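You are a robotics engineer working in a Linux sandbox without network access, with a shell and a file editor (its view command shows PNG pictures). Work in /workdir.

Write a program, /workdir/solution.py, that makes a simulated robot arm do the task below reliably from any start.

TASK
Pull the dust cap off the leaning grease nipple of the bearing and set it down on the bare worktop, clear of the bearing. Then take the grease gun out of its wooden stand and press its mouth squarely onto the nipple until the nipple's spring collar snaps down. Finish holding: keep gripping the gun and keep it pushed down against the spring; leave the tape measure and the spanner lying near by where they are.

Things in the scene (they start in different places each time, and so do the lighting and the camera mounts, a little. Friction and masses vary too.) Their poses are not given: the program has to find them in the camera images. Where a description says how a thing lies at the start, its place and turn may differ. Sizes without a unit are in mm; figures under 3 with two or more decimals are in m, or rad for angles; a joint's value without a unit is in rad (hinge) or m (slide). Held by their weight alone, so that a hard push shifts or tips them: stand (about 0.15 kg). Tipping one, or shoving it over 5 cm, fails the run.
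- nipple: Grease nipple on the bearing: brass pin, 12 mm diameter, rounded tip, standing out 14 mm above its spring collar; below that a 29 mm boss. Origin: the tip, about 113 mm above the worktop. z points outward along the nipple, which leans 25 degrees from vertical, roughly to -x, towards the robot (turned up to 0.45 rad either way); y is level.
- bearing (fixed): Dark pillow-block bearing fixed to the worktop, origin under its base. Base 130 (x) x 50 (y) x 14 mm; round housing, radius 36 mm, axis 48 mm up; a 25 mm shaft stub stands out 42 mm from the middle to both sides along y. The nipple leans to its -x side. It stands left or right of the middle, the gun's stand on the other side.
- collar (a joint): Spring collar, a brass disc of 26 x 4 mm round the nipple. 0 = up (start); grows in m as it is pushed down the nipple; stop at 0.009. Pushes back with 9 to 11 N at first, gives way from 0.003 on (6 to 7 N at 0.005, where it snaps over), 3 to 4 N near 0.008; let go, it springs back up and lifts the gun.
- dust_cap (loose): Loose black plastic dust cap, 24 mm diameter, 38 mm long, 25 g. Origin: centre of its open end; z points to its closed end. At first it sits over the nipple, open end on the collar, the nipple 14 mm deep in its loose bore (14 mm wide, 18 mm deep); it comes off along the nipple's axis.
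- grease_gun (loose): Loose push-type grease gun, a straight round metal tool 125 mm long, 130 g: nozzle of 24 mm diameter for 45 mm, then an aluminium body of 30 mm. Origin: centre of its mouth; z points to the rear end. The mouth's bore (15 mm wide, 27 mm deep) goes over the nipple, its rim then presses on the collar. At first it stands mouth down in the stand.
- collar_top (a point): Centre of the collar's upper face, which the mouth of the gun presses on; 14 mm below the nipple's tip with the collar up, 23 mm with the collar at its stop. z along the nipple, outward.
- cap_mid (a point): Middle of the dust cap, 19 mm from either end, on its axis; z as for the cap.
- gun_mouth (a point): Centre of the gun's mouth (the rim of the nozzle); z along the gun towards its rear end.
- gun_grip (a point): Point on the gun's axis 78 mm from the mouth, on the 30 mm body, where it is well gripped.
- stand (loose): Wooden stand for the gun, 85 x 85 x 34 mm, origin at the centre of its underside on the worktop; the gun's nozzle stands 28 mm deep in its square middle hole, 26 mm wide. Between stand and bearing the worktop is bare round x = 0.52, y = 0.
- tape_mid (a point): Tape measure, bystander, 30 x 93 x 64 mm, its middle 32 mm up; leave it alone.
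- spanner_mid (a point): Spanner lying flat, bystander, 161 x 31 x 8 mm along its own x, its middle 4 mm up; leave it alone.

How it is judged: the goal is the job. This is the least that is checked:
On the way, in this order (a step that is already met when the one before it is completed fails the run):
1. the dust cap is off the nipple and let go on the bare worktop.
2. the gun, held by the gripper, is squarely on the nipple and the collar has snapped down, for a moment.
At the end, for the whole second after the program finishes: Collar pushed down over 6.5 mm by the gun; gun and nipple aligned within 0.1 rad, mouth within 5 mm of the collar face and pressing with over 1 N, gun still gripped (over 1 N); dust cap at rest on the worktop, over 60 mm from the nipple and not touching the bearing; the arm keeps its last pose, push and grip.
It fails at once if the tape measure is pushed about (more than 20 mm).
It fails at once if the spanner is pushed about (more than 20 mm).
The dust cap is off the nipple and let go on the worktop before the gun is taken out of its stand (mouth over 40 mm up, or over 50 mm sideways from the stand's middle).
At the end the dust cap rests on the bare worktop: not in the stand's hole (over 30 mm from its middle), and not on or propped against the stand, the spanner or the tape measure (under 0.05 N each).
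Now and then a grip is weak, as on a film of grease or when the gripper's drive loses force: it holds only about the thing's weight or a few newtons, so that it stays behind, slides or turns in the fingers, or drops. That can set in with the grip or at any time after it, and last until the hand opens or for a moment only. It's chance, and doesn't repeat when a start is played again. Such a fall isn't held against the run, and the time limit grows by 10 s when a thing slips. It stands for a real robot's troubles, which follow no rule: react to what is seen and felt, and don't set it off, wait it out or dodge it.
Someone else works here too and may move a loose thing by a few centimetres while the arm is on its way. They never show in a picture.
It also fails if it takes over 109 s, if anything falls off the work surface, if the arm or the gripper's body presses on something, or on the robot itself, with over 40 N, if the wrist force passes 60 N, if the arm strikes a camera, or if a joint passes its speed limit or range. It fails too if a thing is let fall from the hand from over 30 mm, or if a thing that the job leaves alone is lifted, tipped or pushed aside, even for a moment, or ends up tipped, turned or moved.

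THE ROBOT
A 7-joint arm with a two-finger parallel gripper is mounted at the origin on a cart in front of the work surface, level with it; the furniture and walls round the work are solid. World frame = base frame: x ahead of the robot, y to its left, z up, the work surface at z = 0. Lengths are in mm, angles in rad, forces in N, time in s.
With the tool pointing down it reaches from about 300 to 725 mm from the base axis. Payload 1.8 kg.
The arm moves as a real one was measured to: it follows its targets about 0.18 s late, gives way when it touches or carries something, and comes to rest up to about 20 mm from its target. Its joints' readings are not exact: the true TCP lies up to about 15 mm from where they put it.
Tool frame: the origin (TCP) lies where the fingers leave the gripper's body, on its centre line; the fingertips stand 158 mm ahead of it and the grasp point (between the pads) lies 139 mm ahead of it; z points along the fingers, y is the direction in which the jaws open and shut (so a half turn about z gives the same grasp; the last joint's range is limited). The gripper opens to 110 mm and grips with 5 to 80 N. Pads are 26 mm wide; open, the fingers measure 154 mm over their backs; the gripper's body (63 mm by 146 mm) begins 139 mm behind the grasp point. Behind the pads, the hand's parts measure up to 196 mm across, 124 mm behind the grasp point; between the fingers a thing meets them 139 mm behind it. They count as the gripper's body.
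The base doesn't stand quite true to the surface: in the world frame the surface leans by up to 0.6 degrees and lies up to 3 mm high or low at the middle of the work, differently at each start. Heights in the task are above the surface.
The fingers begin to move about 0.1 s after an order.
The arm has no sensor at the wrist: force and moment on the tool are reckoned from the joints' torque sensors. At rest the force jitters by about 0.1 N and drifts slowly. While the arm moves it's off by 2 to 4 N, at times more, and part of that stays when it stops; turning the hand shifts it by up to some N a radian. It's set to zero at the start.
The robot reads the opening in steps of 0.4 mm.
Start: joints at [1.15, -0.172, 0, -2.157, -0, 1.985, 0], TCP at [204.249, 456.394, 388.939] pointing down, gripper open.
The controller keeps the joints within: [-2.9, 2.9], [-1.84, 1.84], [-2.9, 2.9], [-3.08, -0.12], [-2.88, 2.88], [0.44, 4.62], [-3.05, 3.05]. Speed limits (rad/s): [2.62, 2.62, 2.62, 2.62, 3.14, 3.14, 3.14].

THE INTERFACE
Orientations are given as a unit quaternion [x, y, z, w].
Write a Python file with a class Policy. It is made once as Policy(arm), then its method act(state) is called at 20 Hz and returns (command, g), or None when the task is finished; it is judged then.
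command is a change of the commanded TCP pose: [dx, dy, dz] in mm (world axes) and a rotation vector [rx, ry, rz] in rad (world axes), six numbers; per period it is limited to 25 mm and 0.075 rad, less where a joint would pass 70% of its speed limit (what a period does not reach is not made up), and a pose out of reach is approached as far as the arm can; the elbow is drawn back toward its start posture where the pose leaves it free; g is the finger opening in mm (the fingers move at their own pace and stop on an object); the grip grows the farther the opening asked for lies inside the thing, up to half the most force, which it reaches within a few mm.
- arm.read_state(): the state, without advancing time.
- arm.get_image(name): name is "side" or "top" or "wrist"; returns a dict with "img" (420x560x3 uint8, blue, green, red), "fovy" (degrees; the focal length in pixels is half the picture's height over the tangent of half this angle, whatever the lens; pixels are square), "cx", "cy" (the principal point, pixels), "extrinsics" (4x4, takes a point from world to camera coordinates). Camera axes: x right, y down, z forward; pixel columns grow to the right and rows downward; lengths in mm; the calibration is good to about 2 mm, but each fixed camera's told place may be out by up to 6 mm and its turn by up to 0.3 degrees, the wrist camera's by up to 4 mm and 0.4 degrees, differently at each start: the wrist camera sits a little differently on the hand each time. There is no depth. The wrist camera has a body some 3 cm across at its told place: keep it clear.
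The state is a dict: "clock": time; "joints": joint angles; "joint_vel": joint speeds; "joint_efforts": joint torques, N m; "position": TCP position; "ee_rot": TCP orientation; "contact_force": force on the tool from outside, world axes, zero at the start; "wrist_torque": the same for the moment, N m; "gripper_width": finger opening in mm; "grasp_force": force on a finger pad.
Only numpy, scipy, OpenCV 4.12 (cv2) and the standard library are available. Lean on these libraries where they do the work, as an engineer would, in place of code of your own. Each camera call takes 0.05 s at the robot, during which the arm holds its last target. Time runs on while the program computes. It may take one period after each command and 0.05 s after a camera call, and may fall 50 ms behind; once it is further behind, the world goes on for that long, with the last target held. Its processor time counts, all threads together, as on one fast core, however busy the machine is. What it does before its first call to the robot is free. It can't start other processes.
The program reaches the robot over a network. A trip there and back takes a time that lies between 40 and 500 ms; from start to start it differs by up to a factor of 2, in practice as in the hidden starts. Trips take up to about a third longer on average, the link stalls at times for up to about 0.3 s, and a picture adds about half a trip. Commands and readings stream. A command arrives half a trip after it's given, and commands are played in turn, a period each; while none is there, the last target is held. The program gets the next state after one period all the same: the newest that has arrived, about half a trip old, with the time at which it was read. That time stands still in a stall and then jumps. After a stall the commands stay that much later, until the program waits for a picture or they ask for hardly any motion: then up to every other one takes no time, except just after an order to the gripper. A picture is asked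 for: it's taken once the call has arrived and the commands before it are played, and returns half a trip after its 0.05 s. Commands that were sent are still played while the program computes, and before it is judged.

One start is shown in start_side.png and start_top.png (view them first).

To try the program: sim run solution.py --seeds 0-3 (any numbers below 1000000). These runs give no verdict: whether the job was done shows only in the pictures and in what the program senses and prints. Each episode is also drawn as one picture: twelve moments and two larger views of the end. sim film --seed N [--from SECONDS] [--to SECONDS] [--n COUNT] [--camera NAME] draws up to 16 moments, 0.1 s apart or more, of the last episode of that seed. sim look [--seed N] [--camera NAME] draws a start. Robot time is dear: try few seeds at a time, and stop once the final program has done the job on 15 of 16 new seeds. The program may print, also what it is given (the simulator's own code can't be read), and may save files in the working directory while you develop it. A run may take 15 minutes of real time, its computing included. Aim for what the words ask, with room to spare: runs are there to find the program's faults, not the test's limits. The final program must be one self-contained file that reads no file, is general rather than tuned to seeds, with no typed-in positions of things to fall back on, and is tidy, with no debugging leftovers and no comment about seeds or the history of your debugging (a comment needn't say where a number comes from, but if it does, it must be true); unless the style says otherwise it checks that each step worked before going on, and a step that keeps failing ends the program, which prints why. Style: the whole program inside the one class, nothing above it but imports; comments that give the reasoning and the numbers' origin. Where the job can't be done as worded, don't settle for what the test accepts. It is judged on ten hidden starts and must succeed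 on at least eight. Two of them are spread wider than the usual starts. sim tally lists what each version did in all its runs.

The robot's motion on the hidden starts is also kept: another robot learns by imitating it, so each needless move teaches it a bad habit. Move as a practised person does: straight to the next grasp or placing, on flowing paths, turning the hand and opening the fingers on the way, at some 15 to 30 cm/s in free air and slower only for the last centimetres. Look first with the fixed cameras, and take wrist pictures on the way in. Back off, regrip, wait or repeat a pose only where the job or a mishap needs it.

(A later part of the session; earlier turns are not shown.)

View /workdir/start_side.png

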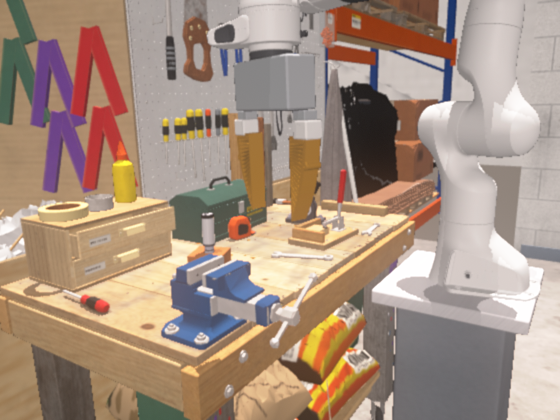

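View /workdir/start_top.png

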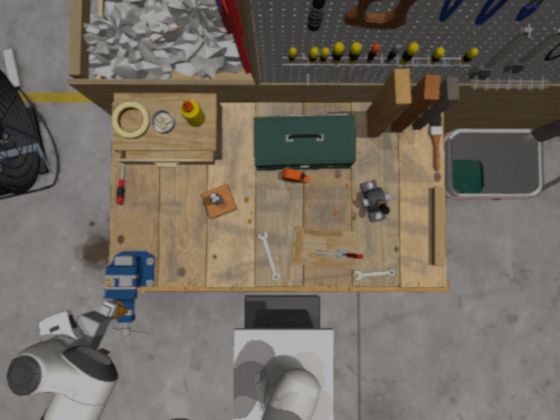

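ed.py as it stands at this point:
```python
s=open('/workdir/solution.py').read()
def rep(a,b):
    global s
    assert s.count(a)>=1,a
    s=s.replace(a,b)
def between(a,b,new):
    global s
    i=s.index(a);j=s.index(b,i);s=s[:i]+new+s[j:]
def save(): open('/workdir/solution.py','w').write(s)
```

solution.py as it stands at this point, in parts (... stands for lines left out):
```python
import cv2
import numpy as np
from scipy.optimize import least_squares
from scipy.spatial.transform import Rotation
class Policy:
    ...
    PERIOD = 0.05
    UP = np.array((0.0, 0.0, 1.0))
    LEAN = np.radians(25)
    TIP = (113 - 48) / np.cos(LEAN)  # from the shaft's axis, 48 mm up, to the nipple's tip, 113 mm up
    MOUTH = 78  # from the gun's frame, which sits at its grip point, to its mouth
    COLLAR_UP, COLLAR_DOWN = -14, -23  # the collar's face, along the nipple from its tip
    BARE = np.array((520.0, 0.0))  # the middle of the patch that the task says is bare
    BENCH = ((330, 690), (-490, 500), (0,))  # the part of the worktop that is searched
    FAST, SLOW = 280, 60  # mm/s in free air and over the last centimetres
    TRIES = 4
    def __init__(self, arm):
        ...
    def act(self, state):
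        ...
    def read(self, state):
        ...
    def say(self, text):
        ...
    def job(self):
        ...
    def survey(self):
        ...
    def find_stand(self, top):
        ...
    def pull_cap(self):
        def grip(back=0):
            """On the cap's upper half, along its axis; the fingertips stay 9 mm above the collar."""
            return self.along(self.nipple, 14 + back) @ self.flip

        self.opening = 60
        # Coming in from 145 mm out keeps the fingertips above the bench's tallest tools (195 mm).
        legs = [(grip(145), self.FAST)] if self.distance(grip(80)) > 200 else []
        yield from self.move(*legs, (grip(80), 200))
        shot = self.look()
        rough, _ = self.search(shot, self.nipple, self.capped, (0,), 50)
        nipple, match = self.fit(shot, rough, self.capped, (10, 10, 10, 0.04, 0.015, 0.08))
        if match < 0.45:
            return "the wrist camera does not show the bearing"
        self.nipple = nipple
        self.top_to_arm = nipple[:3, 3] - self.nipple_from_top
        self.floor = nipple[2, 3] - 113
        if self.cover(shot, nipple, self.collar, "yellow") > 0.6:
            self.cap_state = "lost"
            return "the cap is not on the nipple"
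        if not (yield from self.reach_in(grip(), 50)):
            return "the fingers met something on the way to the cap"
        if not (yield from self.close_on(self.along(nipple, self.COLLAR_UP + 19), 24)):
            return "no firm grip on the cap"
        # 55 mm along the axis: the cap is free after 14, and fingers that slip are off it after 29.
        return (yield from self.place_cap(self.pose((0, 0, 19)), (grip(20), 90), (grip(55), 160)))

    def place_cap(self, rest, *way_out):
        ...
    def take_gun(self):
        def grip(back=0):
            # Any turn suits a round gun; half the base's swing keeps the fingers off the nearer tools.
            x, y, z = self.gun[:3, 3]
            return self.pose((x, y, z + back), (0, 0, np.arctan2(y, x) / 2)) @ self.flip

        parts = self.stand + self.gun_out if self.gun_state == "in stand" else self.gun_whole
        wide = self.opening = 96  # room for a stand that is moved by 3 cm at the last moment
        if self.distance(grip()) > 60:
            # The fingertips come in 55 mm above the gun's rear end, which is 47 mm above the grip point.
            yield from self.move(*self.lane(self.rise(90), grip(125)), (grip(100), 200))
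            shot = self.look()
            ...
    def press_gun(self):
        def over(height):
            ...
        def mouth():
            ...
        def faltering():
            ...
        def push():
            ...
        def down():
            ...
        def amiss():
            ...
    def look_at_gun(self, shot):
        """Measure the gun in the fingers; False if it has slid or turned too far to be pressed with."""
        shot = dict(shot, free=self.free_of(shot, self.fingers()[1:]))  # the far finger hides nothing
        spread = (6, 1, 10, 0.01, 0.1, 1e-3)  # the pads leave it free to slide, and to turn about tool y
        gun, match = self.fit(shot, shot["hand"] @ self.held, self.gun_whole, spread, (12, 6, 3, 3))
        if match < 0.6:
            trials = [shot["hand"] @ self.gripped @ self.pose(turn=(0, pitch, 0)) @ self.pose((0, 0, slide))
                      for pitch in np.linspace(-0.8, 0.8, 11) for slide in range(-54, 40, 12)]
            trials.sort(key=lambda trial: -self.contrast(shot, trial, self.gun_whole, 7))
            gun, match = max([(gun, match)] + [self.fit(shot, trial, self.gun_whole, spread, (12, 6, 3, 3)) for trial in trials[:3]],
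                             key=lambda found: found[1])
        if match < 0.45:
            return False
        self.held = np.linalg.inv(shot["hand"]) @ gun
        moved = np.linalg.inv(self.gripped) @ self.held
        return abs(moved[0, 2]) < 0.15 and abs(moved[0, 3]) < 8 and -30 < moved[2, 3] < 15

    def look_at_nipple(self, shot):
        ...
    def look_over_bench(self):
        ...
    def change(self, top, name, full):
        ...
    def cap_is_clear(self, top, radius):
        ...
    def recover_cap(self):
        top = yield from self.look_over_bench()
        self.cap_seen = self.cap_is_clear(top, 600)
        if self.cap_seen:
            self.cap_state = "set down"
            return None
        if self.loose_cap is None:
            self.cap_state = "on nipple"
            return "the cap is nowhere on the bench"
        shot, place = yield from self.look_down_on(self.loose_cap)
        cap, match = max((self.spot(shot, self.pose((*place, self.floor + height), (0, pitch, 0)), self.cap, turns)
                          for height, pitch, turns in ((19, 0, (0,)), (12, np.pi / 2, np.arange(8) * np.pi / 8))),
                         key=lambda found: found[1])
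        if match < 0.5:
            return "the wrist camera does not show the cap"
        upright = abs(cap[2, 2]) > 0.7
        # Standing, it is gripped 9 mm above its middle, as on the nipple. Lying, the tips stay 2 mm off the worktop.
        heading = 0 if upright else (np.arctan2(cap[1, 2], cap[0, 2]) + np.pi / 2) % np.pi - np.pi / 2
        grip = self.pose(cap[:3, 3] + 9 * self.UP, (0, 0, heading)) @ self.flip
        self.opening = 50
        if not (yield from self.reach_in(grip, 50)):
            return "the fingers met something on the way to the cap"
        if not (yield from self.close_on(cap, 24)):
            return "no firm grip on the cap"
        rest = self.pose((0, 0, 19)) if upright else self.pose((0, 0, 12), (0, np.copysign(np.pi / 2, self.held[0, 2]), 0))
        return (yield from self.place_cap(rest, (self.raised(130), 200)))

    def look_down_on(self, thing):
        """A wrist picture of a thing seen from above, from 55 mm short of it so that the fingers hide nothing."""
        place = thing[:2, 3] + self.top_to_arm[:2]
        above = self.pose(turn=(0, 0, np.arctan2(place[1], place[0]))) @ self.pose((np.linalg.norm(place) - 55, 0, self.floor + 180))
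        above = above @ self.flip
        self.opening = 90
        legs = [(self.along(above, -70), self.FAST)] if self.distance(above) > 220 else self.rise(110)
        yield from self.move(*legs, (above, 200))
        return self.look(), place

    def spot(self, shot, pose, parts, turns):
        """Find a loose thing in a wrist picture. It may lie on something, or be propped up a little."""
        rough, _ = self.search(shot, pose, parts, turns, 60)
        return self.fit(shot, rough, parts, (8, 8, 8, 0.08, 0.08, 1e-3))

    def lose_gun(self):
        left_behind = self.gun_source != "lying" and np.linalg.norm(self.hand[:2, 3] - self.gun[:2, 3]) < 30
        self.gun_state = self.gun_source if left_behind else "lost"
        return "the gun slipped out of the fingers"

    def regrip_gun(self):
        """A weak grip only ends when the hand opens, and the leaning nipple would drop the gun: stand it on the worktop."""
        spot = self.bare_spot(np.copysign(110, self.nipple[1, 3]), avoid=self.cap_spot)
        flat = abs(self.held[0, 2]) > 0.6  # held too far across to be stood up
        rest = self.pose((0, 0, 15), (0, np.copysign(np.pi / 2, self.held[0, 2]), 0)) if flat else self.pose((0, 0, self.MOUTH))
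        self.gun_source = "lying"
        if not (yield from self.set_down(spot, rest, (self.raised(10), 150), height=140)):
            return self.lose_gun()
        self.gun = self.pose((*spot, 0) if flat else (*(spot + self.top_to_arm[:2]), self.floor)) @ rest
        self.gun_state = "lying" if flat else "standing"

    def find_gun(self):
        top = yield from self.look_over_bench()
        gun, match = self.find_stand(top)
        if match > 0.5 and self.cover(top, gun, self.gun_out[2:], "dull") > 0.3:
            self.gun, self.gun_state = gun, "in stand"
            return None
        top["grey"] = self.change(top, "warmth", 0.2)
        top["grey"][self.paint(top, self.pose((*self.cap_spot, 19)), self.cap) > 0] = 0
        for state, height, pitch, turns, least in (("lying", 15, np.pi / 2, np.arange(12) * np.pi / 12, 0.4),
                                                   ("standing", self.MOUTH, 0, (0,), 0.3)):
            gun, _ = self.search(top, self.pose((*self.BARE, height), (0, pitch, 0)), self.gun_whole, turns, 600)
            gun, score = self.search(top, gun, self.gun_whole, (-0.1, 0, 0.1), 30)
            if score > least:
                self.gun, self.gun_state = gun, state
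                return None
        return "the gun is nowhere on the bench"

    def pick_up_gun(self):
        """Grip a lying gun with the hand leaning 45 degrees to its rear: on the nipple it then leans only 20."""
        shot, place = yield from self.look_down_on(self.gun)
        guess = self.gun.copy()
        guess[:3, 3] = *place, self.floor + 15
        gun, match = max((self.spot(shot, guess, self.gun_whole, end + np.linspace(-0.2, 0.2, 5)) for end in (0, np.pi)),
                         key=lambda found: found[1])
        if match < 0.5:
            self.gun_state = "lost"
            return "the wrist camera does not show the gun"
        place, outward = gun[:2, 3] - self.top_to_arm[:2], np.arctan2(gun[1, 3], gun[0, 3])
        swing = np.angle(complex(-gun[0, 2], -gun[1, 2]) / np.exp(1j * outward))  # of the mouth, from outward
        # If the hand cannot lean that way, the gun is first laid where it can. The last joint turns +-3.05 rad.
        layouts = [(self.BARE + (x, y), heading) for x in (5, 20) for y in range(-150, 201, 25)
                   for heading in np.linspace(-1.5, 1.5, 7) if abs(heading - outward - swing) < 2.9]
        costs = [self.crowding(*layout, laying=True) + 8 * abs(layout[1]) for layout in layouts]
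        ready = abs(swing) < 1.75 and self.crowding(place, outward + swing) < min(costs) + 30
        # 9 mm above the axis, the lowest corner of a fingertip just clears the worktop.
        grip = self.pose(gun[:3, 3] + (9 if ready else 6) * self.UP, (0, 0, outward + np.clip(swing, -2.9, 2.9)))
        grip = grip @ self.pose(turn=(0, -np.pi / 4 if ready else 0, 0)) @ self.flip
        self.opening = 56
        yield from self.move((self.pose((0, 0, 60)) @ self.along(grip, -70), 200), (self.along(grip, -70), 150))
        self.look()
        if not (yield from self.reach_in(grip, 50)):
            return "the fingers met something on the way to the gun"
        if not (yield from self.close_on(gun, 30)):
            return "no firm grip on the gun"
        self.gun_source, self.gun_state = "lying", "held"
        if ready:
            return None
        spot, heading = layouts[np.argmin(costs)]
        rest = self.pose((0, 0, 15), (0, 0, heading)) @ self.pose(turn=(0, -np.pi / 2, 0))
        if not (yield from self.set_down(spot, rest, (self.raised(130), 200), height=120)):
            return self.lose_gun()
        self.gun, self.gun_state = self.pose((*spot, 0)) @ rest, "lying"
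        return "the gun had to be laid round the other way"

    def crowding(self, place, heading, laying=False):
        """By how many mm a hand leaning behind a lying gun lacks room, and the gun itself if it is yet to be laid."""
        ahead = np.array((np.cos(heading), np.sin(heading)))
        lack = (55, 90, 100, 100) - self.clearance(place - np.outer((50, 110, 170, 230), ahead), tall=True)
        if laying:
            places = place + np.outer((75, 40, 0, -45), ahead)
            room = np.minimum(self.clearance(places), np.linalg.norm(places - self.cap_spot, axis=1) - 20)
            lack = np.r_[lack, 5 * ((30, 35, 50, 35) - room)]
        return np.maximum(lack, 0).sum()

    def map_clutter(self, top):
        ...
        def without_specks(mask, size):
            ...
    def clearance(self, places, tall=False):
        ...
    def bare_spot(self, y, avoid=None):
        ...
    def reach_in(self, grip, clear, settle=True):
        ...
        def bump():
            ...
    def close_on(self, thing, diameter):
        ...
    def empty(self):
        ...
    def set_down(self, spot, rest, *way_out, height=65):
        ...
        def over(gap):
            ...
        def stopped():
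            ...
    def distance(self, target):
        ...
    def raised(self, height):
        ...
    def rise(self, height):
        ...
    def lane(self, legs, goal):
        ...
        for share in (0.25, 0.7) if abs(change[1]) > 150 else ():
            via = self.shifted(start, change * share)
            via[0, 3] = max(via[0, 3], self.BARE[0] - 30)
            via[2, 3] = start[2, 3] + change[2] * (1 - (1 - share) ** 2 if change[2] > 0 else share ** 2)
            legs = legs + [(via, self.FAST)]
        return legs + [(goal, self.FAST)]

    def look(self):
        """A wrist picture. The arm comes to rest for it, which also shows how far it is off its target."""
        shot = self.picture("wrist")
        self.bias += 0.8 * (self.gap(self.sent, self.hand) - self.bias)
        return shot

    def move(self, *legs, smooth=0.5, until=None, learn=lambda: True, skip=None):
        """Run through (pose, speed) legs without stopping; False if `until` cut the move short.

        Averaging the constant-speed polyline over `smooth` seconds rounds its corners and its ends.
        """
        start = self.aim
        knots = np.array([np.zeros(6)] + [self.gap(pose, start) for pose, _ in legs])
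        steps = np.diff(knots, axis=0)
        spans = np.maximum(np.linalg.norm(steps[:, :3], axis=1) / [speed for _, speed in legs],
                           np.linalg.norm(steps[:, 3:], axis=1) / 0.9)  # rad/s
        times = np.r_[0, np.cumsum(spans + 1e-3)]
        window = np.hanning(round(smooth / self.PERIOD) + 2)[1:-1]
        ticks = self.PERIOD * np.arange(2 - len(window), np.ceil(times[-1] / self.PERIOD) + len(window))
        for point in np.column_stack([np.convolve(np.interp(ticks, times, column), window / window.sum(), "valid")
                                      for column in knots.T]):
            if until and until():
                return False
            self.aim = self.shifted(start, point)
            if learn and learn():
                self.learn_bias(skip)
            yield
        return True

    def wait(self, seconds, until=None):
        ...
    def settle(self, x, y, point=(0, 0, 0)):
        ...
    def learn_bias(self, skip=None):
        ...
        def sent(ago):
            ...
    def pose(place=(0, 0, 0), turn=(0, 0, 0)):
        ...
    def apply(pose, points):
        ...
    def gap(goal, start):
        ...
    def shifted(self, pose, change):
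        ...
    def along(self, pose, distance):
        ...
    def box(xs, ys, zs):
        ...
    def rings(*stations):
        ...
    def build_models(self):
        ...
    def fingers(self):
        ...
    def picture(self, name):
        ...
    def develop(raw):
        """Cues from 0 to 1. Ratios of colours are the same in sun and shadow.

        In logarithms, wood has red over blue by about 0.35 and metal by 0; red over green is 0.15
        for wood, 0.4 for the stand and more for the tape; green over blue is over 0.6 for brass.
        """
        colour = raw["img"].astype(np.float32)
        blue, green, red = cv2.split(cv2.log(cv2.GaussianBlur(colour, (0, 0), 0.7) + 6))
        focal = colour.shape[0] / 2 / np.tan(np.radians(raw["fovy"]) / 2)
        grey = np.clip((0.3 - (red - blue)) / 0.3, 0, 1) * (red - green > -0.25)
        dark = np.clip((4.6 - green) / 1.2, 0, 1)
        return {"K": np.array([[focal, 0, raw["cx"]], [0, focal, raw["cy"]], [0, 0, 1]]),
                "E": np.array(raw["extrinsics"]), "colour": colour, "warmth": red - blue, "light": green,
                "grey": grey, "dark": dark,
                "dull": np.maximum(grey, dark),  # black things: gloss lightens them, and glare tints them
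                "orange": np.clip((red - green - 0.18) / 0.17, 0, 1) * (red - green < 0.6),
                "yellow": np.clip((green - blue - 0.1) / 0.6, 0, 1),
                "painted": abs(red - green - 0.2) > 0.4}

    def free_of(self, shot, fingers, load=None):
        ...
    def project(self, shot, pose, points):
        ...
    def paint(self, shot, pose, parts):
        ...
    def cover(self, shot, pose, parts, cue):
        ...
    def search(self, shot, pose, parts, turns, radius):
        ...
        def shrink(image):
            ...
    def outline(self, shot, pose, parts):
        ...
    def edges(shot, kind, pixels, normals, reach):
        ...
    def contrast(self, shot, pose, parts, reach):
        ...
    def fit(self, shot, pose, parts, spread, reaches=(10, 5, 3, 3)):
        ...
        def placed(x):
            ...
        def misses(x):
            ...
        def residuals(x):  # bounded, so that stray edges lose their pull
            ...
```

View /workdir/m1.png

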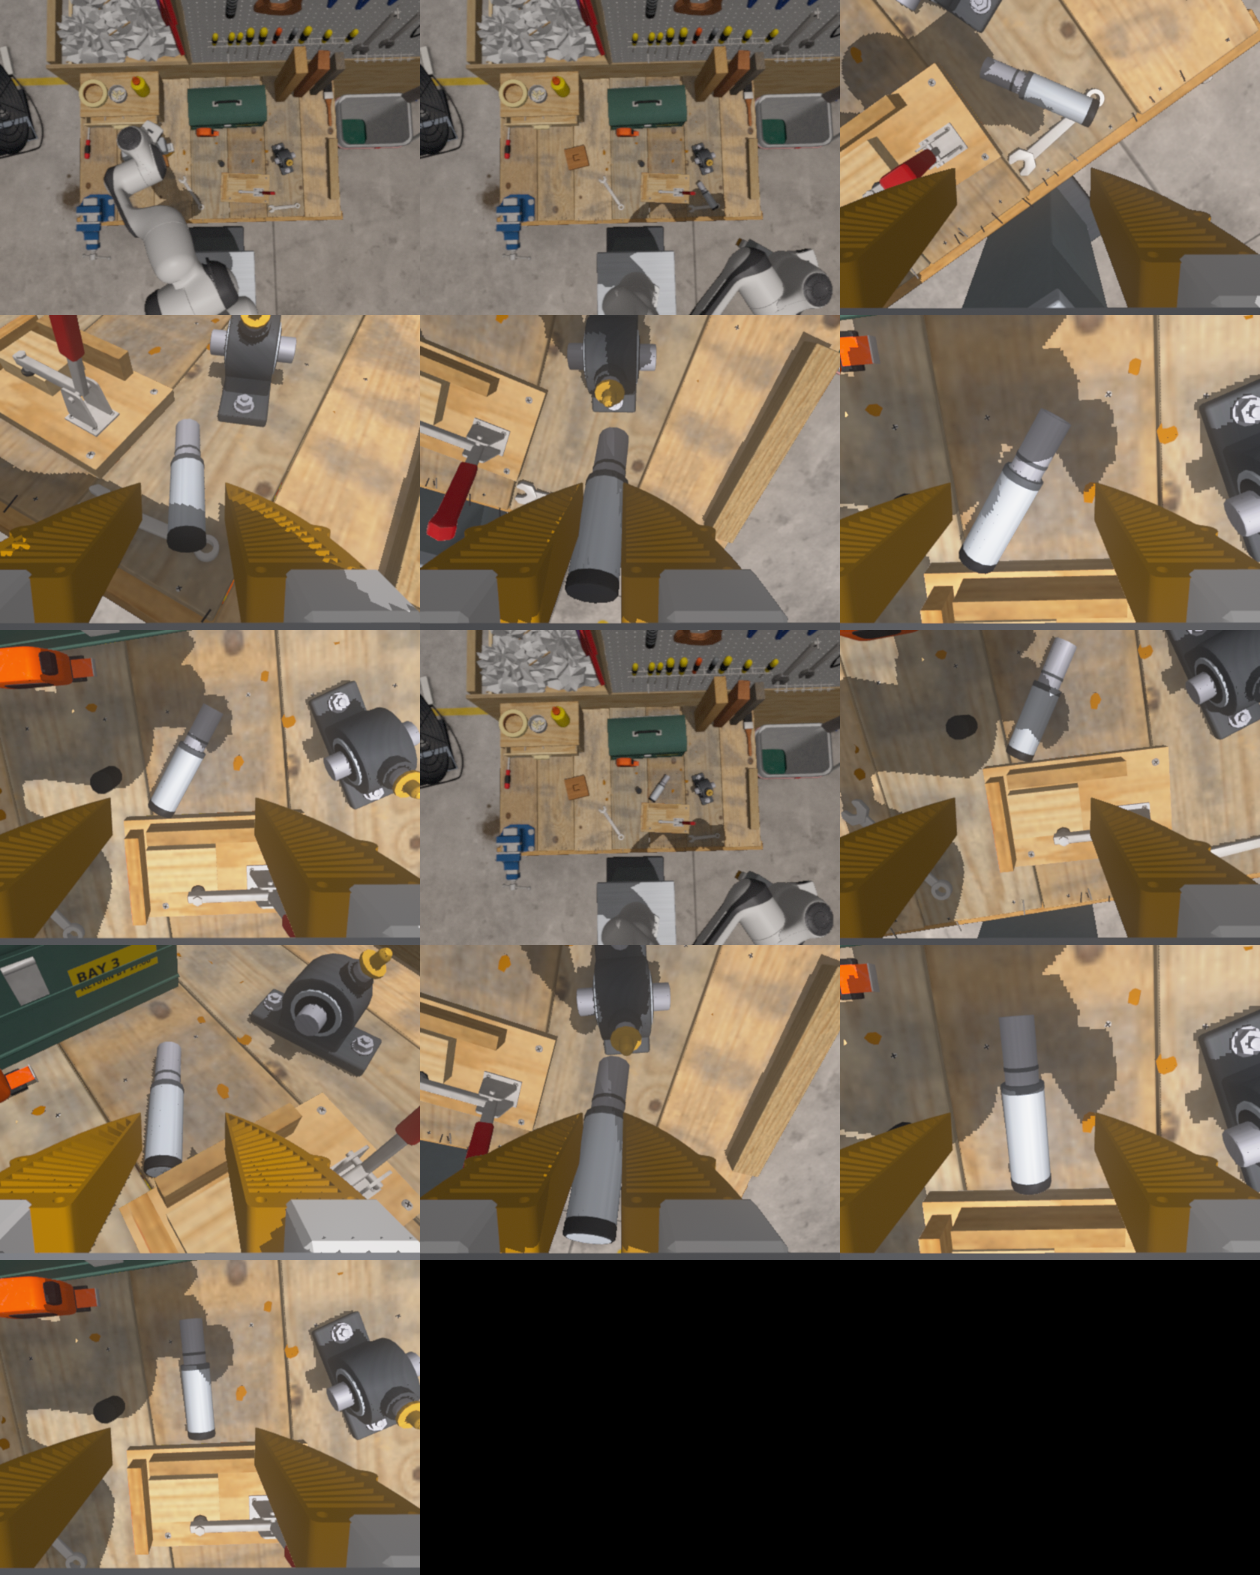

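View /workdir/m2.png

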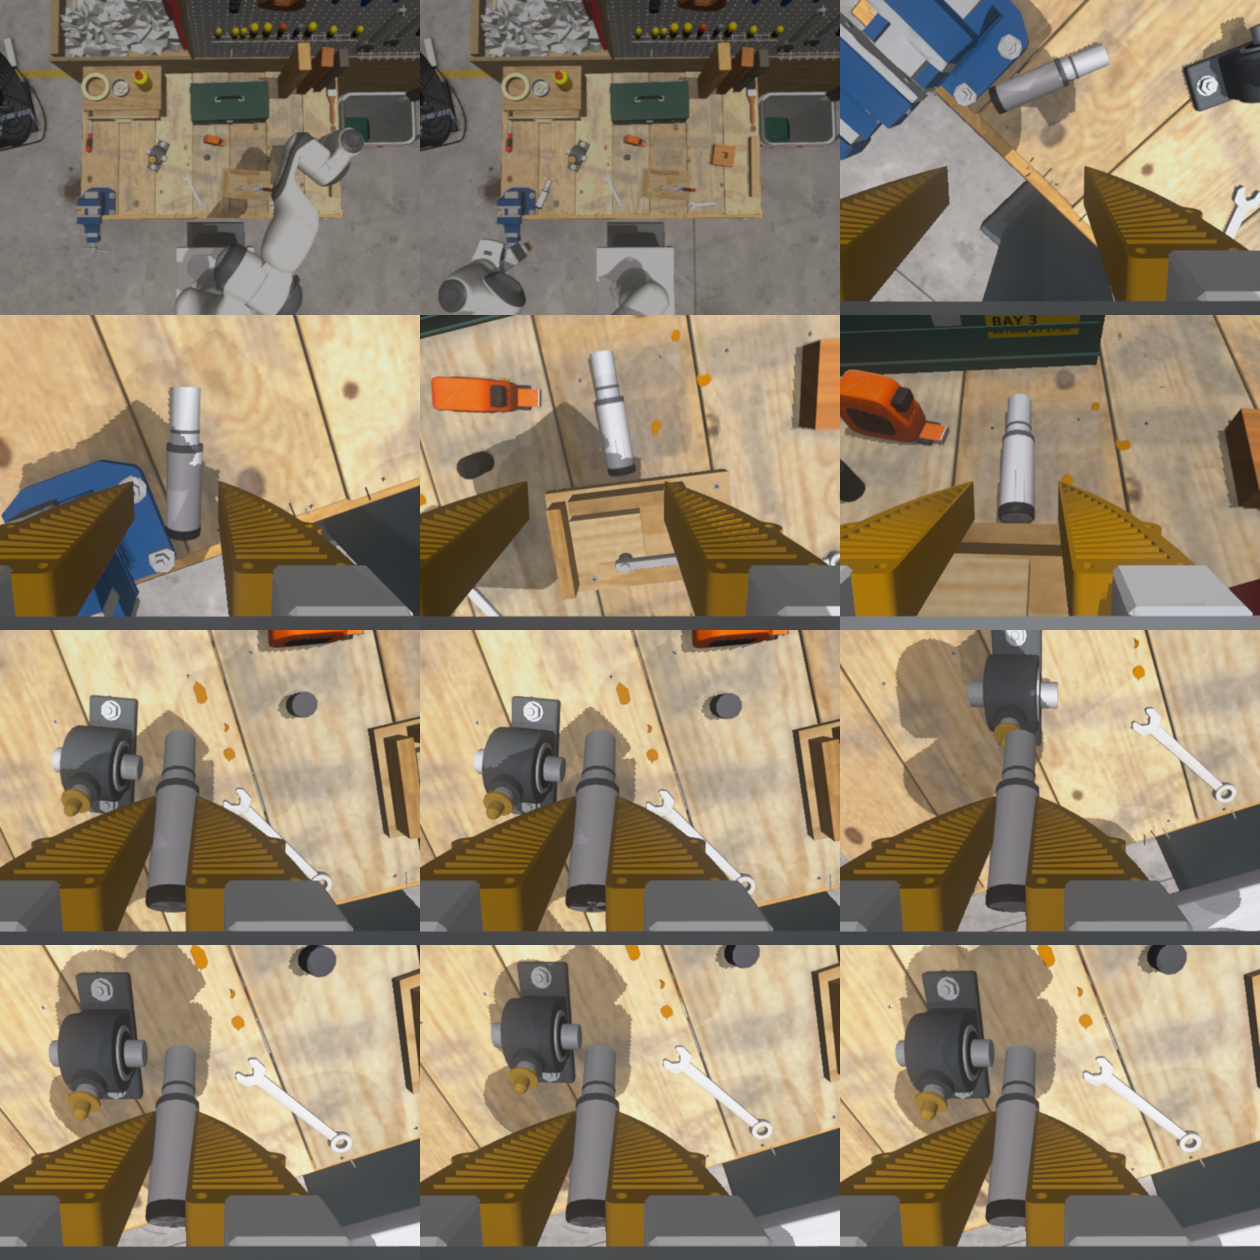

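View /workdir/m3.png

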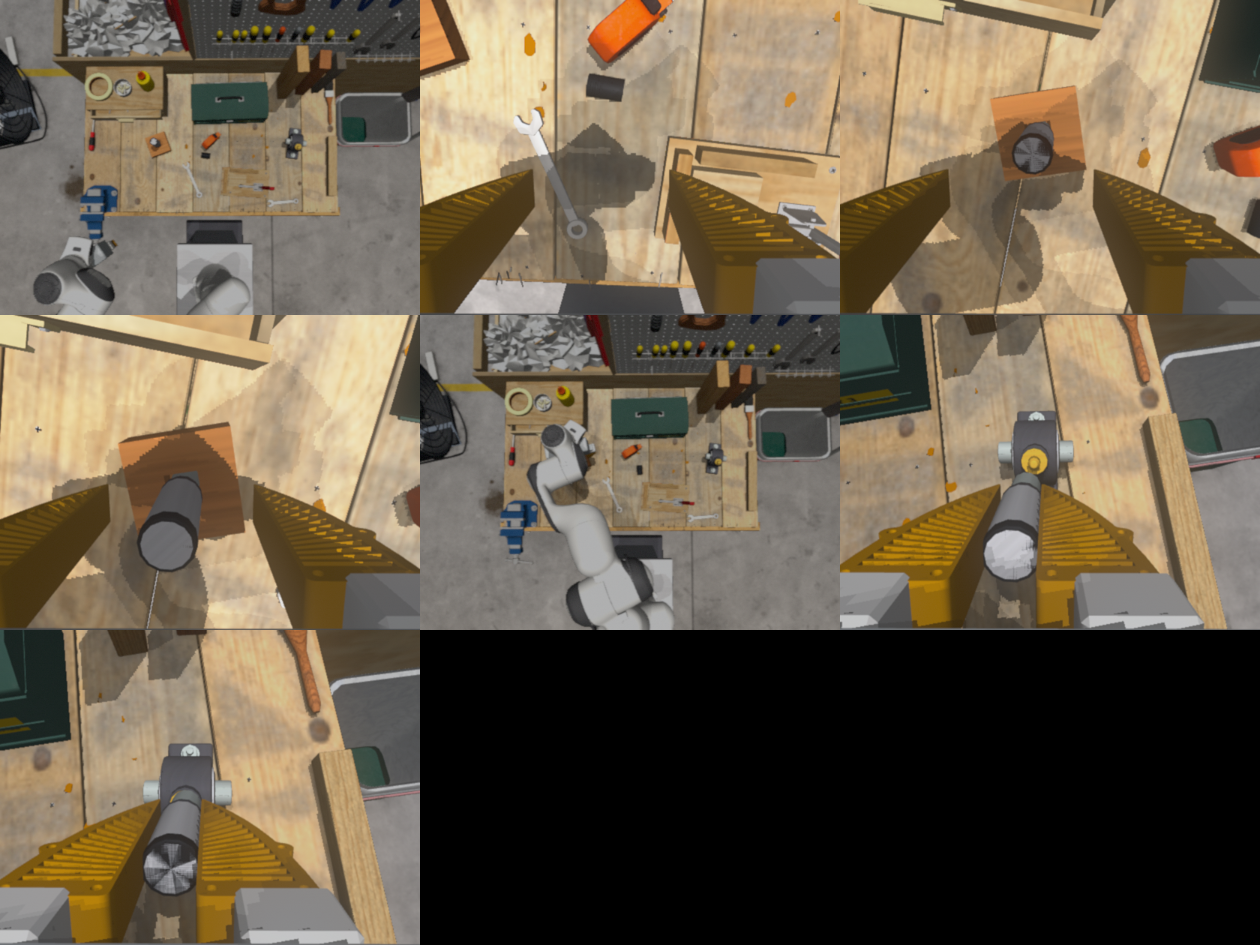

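```bash
cd /workdir; cat > t8.py <<'E'
import pickle,glob,numpy as np,cv2,sys
from solution import Policy
np.set_printoptions(precision=2,suppress=True,linewidth=200)
P=Policy(None);out=[]
for n,k in (('024742',9),('024742',15),('025596',13)):
    o=pickle.load(open(glob.glob(f'd/r_*{n}.pkl')[0],'rb'))
    f=[f for f in o['fits'] if f[0]==k][0];sh=P.develop(o['ims'][k][1]);sh['E']=f[4];sh['hand']=f[6];P.width=27;sh['free']=P.free_of(sh,P.fingers()[1:])
    im=cv2.resize(o['ims'][k][1]['img'],None,fx=3,fy=3,interpolation=cv2.INTER_CUBIC)
    for T,c in ((f[1],(0,255,0)),):
        print((np.linalg.inv(f[6])@T)[:3,2:].T)
        for kind,sp,_ in P.outline(sh,T,P.gun_whole):
            for p in P.project(sh,T,sp): cv2.circle(im,tuple(np.round((p+.5)*3-.5).astype(int)),1,c,-1)
    out.append(im[270:1230,500:1000])
cv2.imwrite('m.png',np.hstack(out))
for st,*_ in o['log']:
    if 40<st['clock']<43 and int(st['clock']*20)%4==0: print(round(st['clock'],1),st['joints'],st['joint_vel'])
for f in sorted(glob.glob('d/r_*')):
    o=pickle.load(open(f,'rb'));q=np.array([l[0]['joints'] for l in o['log']]);v=np.array([l[0]['joint_vel'] for l in o['log']]);print(f[-10:],q[:,5].max().round(2),abs(v).max(0))
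E
python3 t8.py
```

View /workdir/m.png

```text
[[-0.65 -0.   -0.76]
 [-8.15  0.    5.91]]
[[-0.69 -0.   -0.72]
 [-8.75  0.    6.9 ]]
[[-0.7  -0.   -0.71]
 [-9.48  0.07 11.53]]
40.0 [ 1.69 -0.79 -2.03 -2.8   0.28  3.94 -0.99] [-0.01 -0.02  0.02  0.    0.02  0.01 -0.04]
40.2 [ 1.68 -0.8  -2.03 -2.8   0.28  3.94 -1.  ] [-0.01 -0.02  0.01  0.    0.02  0.01 -0.03]
40.6 [ 1.65 -0.8  -1.98 -2.8   0.33  3.94 -1.01] [-0.31  0.05  0.4  -0.    0.24 -0.12 -0.05]
40.8 [ 1.57 -0.77 -1.89 -2.8   0.37  3.89 -1.01] [-0.72  0.36  0.83 -0.06  0.31 -0.49 -0.  ]
41.0 [ 1.36 -0.67 -1.65 -2.82  0.44  3.75 -1.  ] [-1.37  0.64  1.52 -0.1   0.34 -0.84  0.18]
41.4 [ 0.76 -0.45 -0.95 -2.84  0.68  3.44 -0.97] [-1.44  0.39  1.81 -0.    0.78 -0.61 -0.  ]
41.6 [ 0.47 -0.39 -0.59 -2.83  0.8   3.33 -0.96] [-1.58  0.25  1.82  0.03  0.31 -0.54  0.27]
41.8 [ 0.13 -0.36 -0.22 -2.82  0.81  3.22 -0.85] [-1.71  0.03  1.85  0.09 -0.19 -0.64  0.76]
42.8 [-0.42 -0.29  0.62 -2.34  0.23  2.21  0.37] [ 0.23  0.55  0.05  0.5  -0.21 -0.42  0.62]
807036.pkl 2.56 [0.68 1.07 0.88 0.68 1.64 0.59 1.4 ]
200932.pkl 2.94 [0.5  0.66 0.46 0.94 0.57 0.91 0.68]
449580.pkl 2.73 [0.65 1.19 0.73 1.47 0.99 1.   1.1 ]
452027.pkl 2.83 [0.69 0.88 0.51 1.24 0.77 0.5  0.94]
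465335.pkl 2.81 [0.63 0.79 0.56 0.65 1.13 0.59 0.86]
473750.pkl 2.81 [1.11 0.87 1.02 0.71 0.63 0.54 0.7 ]
502802.pkl 2.76 [0.43 0.73 0.64 0.98 0.65 0.51 1.26]
538568.pkl 2.58 [0.61 0.71 0.64 0.64 1.12 0.56 1.45]
546610.pkl 2.84 [0.48 0.67 0.65 0.55 0.54 0.51 1.  ]
550079.pkl 2.84 [0.59 0.73 0.62 0.67 0.95 0.56 0.91]
817020.pkl 2.73 [0.63 0.8  0.74 0.68 0.96 0.52 1.1 ]
818786.pkl 2.83 [0.44 0.54 0.43 0.62 0.77 0.5  0.94]
819693.pkl 2.94 [0.6  0.71 0.48 0.71 0.69 0.74 0.54]
821644.pkl 2.76 [0.5  0.73 0.63 0.54 0.65 0.52 1.27]
869492.pkl 2.58 [0.63 0.79 0.68 0.65 1.34 0.51 1.16]
871631.pkl 2.55 [0.59 1.19 0.91 0.65 1.59 0.57 1.19]
874090.pkl 2.76 [0.63 0.82 0.61 0.67 1.33 0.55 0.98]
901482.pkl 2.54 [0.61 0.81 0.76 0.67 1.24 0.51 1.56]
024742.pkl 3.73 [1.53 0.81 1.88 1.05 1.23 1.28 1.86]
025596.pkl 3.94 [1.73 0.66 1.86 1.15 1.12 1.68 1.85]
162154.pkl 2.75 [0.62 0.75 0.53 0.63 0.83 0.57 0.95]
280399.pkl 2.53 [0.4  0.5  0.45 0.57 0.7  0.52 1.59]
```

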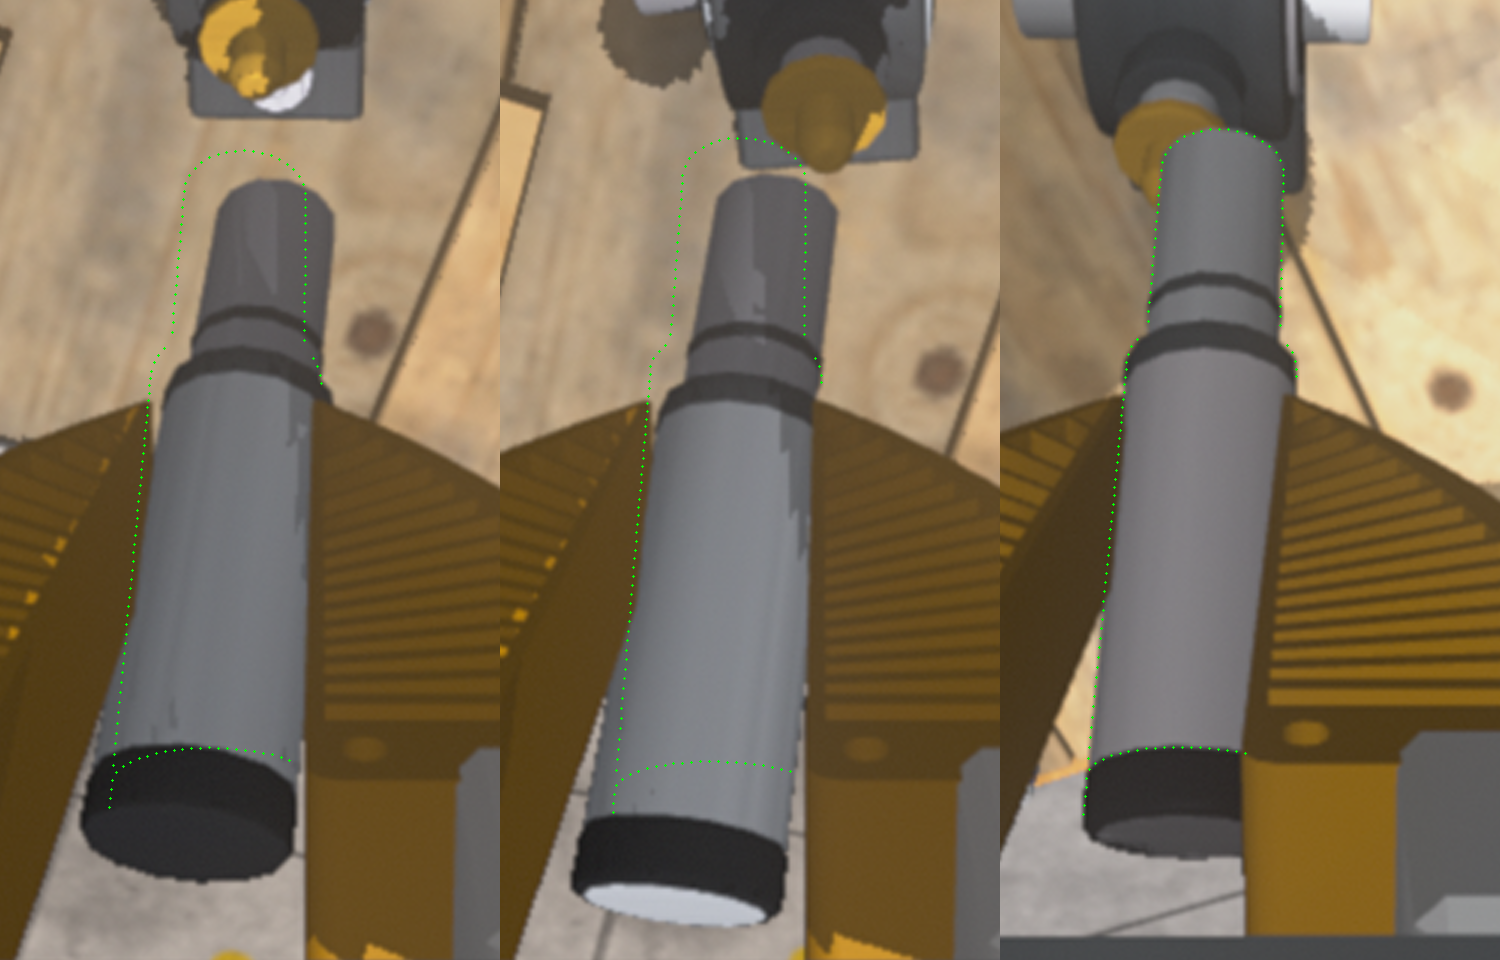

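```bash
cd /workdir; python3 - <<'E'
from ed import *
import ed
ed.s=ed.s.replace("shot = self.look()","shot = yield from self.look()").replace("        self.look()\n","        yield from self.look()\n").replace("return self.look(), place","return (yield from self.look()), place")
between('    def look(self):','    def move(self','''    def look(self):
        """A wrist picture. The arm comes to rest for it, which also shows how far it is off its target."""
        for _ in range(3):
            shot = self.picture("wrist")
            miss = self.gap(self.sent, self.hand) - self.bias
            if np.linalg.norm(miss[:3]) < 30 and np.linalg.norm(miss[3:]) < 0.12:
                self.bias += 0.8 * miss
                return shot
            # More than sag and friction explain: a joint's speed limit has cut the move short.
            goal, self.aim, self.sent = self.aim, self.hand, self.shifted(self.hand, self.bias)
            self.history = [(-np.inf, self.sent)]
            yield from self.move((goal, 150))
        raise RuntimeError("the arm cannot reach the pose it needs")

''')
rep('''        spread = (6, 1, 10, 0.01, 0.1, 1e-3)  # the pads leave it free to slide, and to turn about tool y
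''','''        # The pads leave it free to slide and to turn about tool y; held across their corners, it may also sit askew.
        spread = (6, 3, 10, 0.08, 0.1, 1e-3) if self.held_across() else (6, 1, 10, 0.01, 0.1, 1e-3)
''')
rep("        if match < 0.45:\n            return False\n        self.held","        if match < 0.5:\n            return False\n        self.held")
rep("        return abs(moved[0, 2]) < 0.15 and abs(moved[0, 3]) < 8 and -30 < moved[2, 3] < 15\n","""        return abs(moved[0, 2]) < (0.3 if self.held_across() else 0.15) and abs(moved[0, 3]) < 10 and -30 < moved[2, 3] < 15

    def held_across(self):
        return abs(self.gripped[0, 2]) > 0.5
""")
between("    def regrip_gun","    def find_gun",'''    def regrip_gun(self):
        """A weak grip only ends when the hand opens, and the leaning nipple would drop the gun: use the worktop."""
        self.gun_source = "lying"
        if self.held_across():
            return (yield from self.lay_gun(self.best_layout()[0], (self.raised(10), 150)))
        spot = self.bare_spot(np.copysign(110, self.nipple[1, 3]), avoid=self.cap_spot)
        rest = self.pose((0, 0, self.MOUTH))
        if not (yield from self.set_down(spot, rest, (self.raised(10), 150), height=140)):
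            return self.lose_gun()
        self.gun, self.gun_state = self.pose((*(spot + self.top_to_arm[:2]), self.floor)) @ rest, "standing"

    def lay_gun(self, layout, way_out):
        spot, heading = layout
        rest = self.pose((0, 0, 15), (0, 0, heading)) @ self.pose(turn=(0, -np.pi / 2, 0))
        if not (yield from self.set_down(spot, rest, way_out, height=120)):
            return self.lose_gun()
        self.gun, self.gun_state = self.pose((*spot, 0)) @ rest, "lying"

''')
between("        # If the hand cannot lean that way","        # 9 mm above the axis",'''        # If the hand has no room to lean that way, or its wrist (240 mm behind) would be too near
        # the base or too far from it, the gun is first laid along the bare strip.
        heading = outward + swing
        layout, lack = self.best_layout(swing + outward)
        wrist = np.linalg.norm(place - 240 * np.array((np.cos(heading), np.sin(heading))))
        ready = abs(swing) < 2 and 360 < wrist < 660 and self.crowding(place, heading) < lack + 30
''')
rep("self.best_layout(swing + outward)","self.best_layout(heading)")
between("        spot, heading = layouts[np.argmin","    def crowding",'''        trouble = yield from self.lay_gun(layout, (self.raised(130), 200))
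        return trouble or "the gun had to be laid where the hand can lean over it"

    def best_layout(self, heading=0):
        """The least crowded (place, heading of the mouth) along the bare strip, within half a turn, and its crowding."""
        layouts = [(self.BARE + (x, y), turn) for x in (0, 15) for y in range(-200, 201, 20)
                   for turn in (-1.4, 1.4) if abs(turn - heading) < 2.9]
        lacks = [self.crowding(*layout, laying=True) + 0.1 * abs(layout[0][1]) for layout in layouts]
        return layouts[np.argmin(lacks)], min(lacks)

''')
rep("(0, 0, outward + np.clip(swing, -2.9, 2.9)))","(0, 0, outward + np.clip(swing, -2.9, 2.9)))  # the last joint's range")
rep("rough, _ = self.search(shot, pose, parts, turns, 60)","rough, _ = self.search(shot, pose, parts, turns, radius)")
rep("def spot(self, shot, pose, parts, turns):","def spot(self, shot, pose, parts, turns, radius):")
rep("self.cap, turns)\n","self.cap, turns, 30)\n")
rep("end + np.linspace(-0.2, 0.2, 5))","end + np.linspace(-0.2, 0.2, 5), 60)")
rep('''        if match < 0.5:
            return "the wrist camera does not show the cap"''','''        if match < 0.6:
            return "the wrist camera does not show the cap"''')
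rep('"dull": np.maximum(grey, dark),','"dull": np.maximum(grey * np.clip((4.9 - green) / 0.4, 0, 1), dark),')
rep('self.cover(top, gun, self.gun_out[2:], "dull") > 0.3','self.cover(top, gun, self.gun_out[2:], "orange") < 0.4 and self.gun_shows(top, gun)')
rep(' and self.gun_shows(top, gun)',' and self.cover(top, gun, self.gun_out[1:], "grey") > 0.25')
rep("TRIES = 4","TRIES = 5")
save()
E
cat > t9.py <<'E'
import pickle,glob,numpy as np
from solution import Policy
np.set_printoptions(precision=2,suppress=True,linewidth=200)
class Arm:
    def get_image(s,n): s.k+=1; return s.o['ims'][s.k][1]
    def read_state(s): return s.o['ims'][s.k][2]
for f in sorted(glob.glob('d/r_*'))[2:]:
    o=pickle.load(open(f,'rb'));a=Arm();a.o=o;a.k=-1;P=Policy(a);out=[]
    for k,i in enumerate(o['ims']):
        if i[0]=='top' and (k==0 or k==6):
            a.k=k-1;t=P.picture('top');g,m=P.find_stand(t);out.append((k,np.array([m,P.cover(t,g,P.gun_out[2:],'orange'),P.cover(t,g,P.gun_out[1:],'grey')])))
    print(f[-10:],out)
E
python3 t9.py
mk(){ (cat solution.py harness.py; echo "MODE,Y='$1',$2"; cat inject.py) > dev_$1.py; }
mk gun -60; sim run dev_gun.py --seeds 14,15,18 | grep -v drawn
```

```text
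449580.pkl [(0, array([0.77, 0.05, 0.58])), (6, array([0.92, 0.16, 0.47]))]
452027.pkl [(0, array([0.75, 0.05, 0.63])), (6, array([0.75, 0.04, 0.65]))]
465335.pkl [(0, array([0.79, 0.1 , 0.5 ]))]
473750.pkl [(0, array([0.79, 0.09, 0.52])), (6, array([0.77, 0.1 , 0.59]))]
502802.pkl [(0, array([0.76, 0.08, 0.45])), (6, array([0.83, 0.1 , 0.41]))]
538568.pkl [(0, array([0.8 , 0.05, 0.57]))]
546610.pkl [(0, array([0.77, 0.08, 0.57])), (6, array([0.78, 0.1 , 0.56]))]
550079.pkl [(0, array([0.93, 0.15, 0.46]))]
817020.pkl [(0, array([0.77, 0.05, 0.58]))]
818786.pkl [(0, array([0.75, 0.05, 0.63]))]
819693.pkl [(0, array([0.9 , 0.14, 0.33]))]
821644.pkl [(0, array([0.76, 0.08, 0.45]))]
869492.pkl [(0, array([0.94, 0.12, 0.53]))]
871631.pkl [(0, array([0.85, 0.08, 0.59]))]
874090.pkl [(0, array([0.77, 0.03, 0.58]))]
901482.pkl [(0, array([0.94, 0.11, 0.58])), (6, array([0.94, 0.11, 0.59]))]
024742.pkl [(0, array([0.94, 0.11, 0.58])), (6, array([0.78, 1.  , 0.  ]))]
025596.pkl [(0, array([0.75, 0.04, 0.42])), (6, array([0.71, 0.87, 0.  ]))]
162154.pkl [(0, array([0.77, 0.07, 0.57]))]
280399.pkl [(0, array([0.78, 0.06, 0.39]))]
seed 14: ran (38.39 s, 0.28 s of it while the program computed)
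  peaks (forces smoothed over 0.04 s; joint_speed as a share of its limit): {'wrist_N': 16.57, 'joint_speed': 0.52}
  printed:
    /workdir/d/r_1799219472684.pkl
     18.1 s  the gun slipped out of the fingers
       entry [-0.93  0.13 -1.05] lag 0.50
     37.0 s  collar down: mouth 22.9 mm down the nipple, 1.5 mm and 0.035 rad off its axis, push 15.1 N, grip 39 N, slip 1.2 mm
seed 15: ran (82.2 s, 0.28 s of it while the program computed)
  peaks (forces smoothed over 0.04 s; joint_speed as a share of its limit): {'wrist_N': 11.76, 'joint_speed': 0.59}
  printed:
    /workdir/d/r_1799219473710.pkl
     18.2 s  the gun slipped out of the fingers
     32.7 s  the gun had to be laid where the hand can lean over it
     43.4 s  the grip went weak as the gun was lifted
     58.5 s  the grip went weak as the gun was lifted
       entry [ 0.83 -0.82 -1.65] lag 0.52
     80.7 s  collar down: mouth 21.9 mm down the nipple, 0.2 mm and 0.025 rad off its axis, push 14.0 N, grip 40 N, slip 1.4 mm
seed 18: stopped at 27.31 s: the force at the wrist passed 60 N (27.31 s, 0.29 s of it while the program computed)
  peaks (forces smoothed over 0.04 s; joint_speed as a share of its limit): {'wrist_N': 60.28, 'joint_speed': 0.46}
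  printed:
    /workdir/d/r_1799219475817.pkl
     17.3 s  the gun slipped out of the fingers
3 run
```

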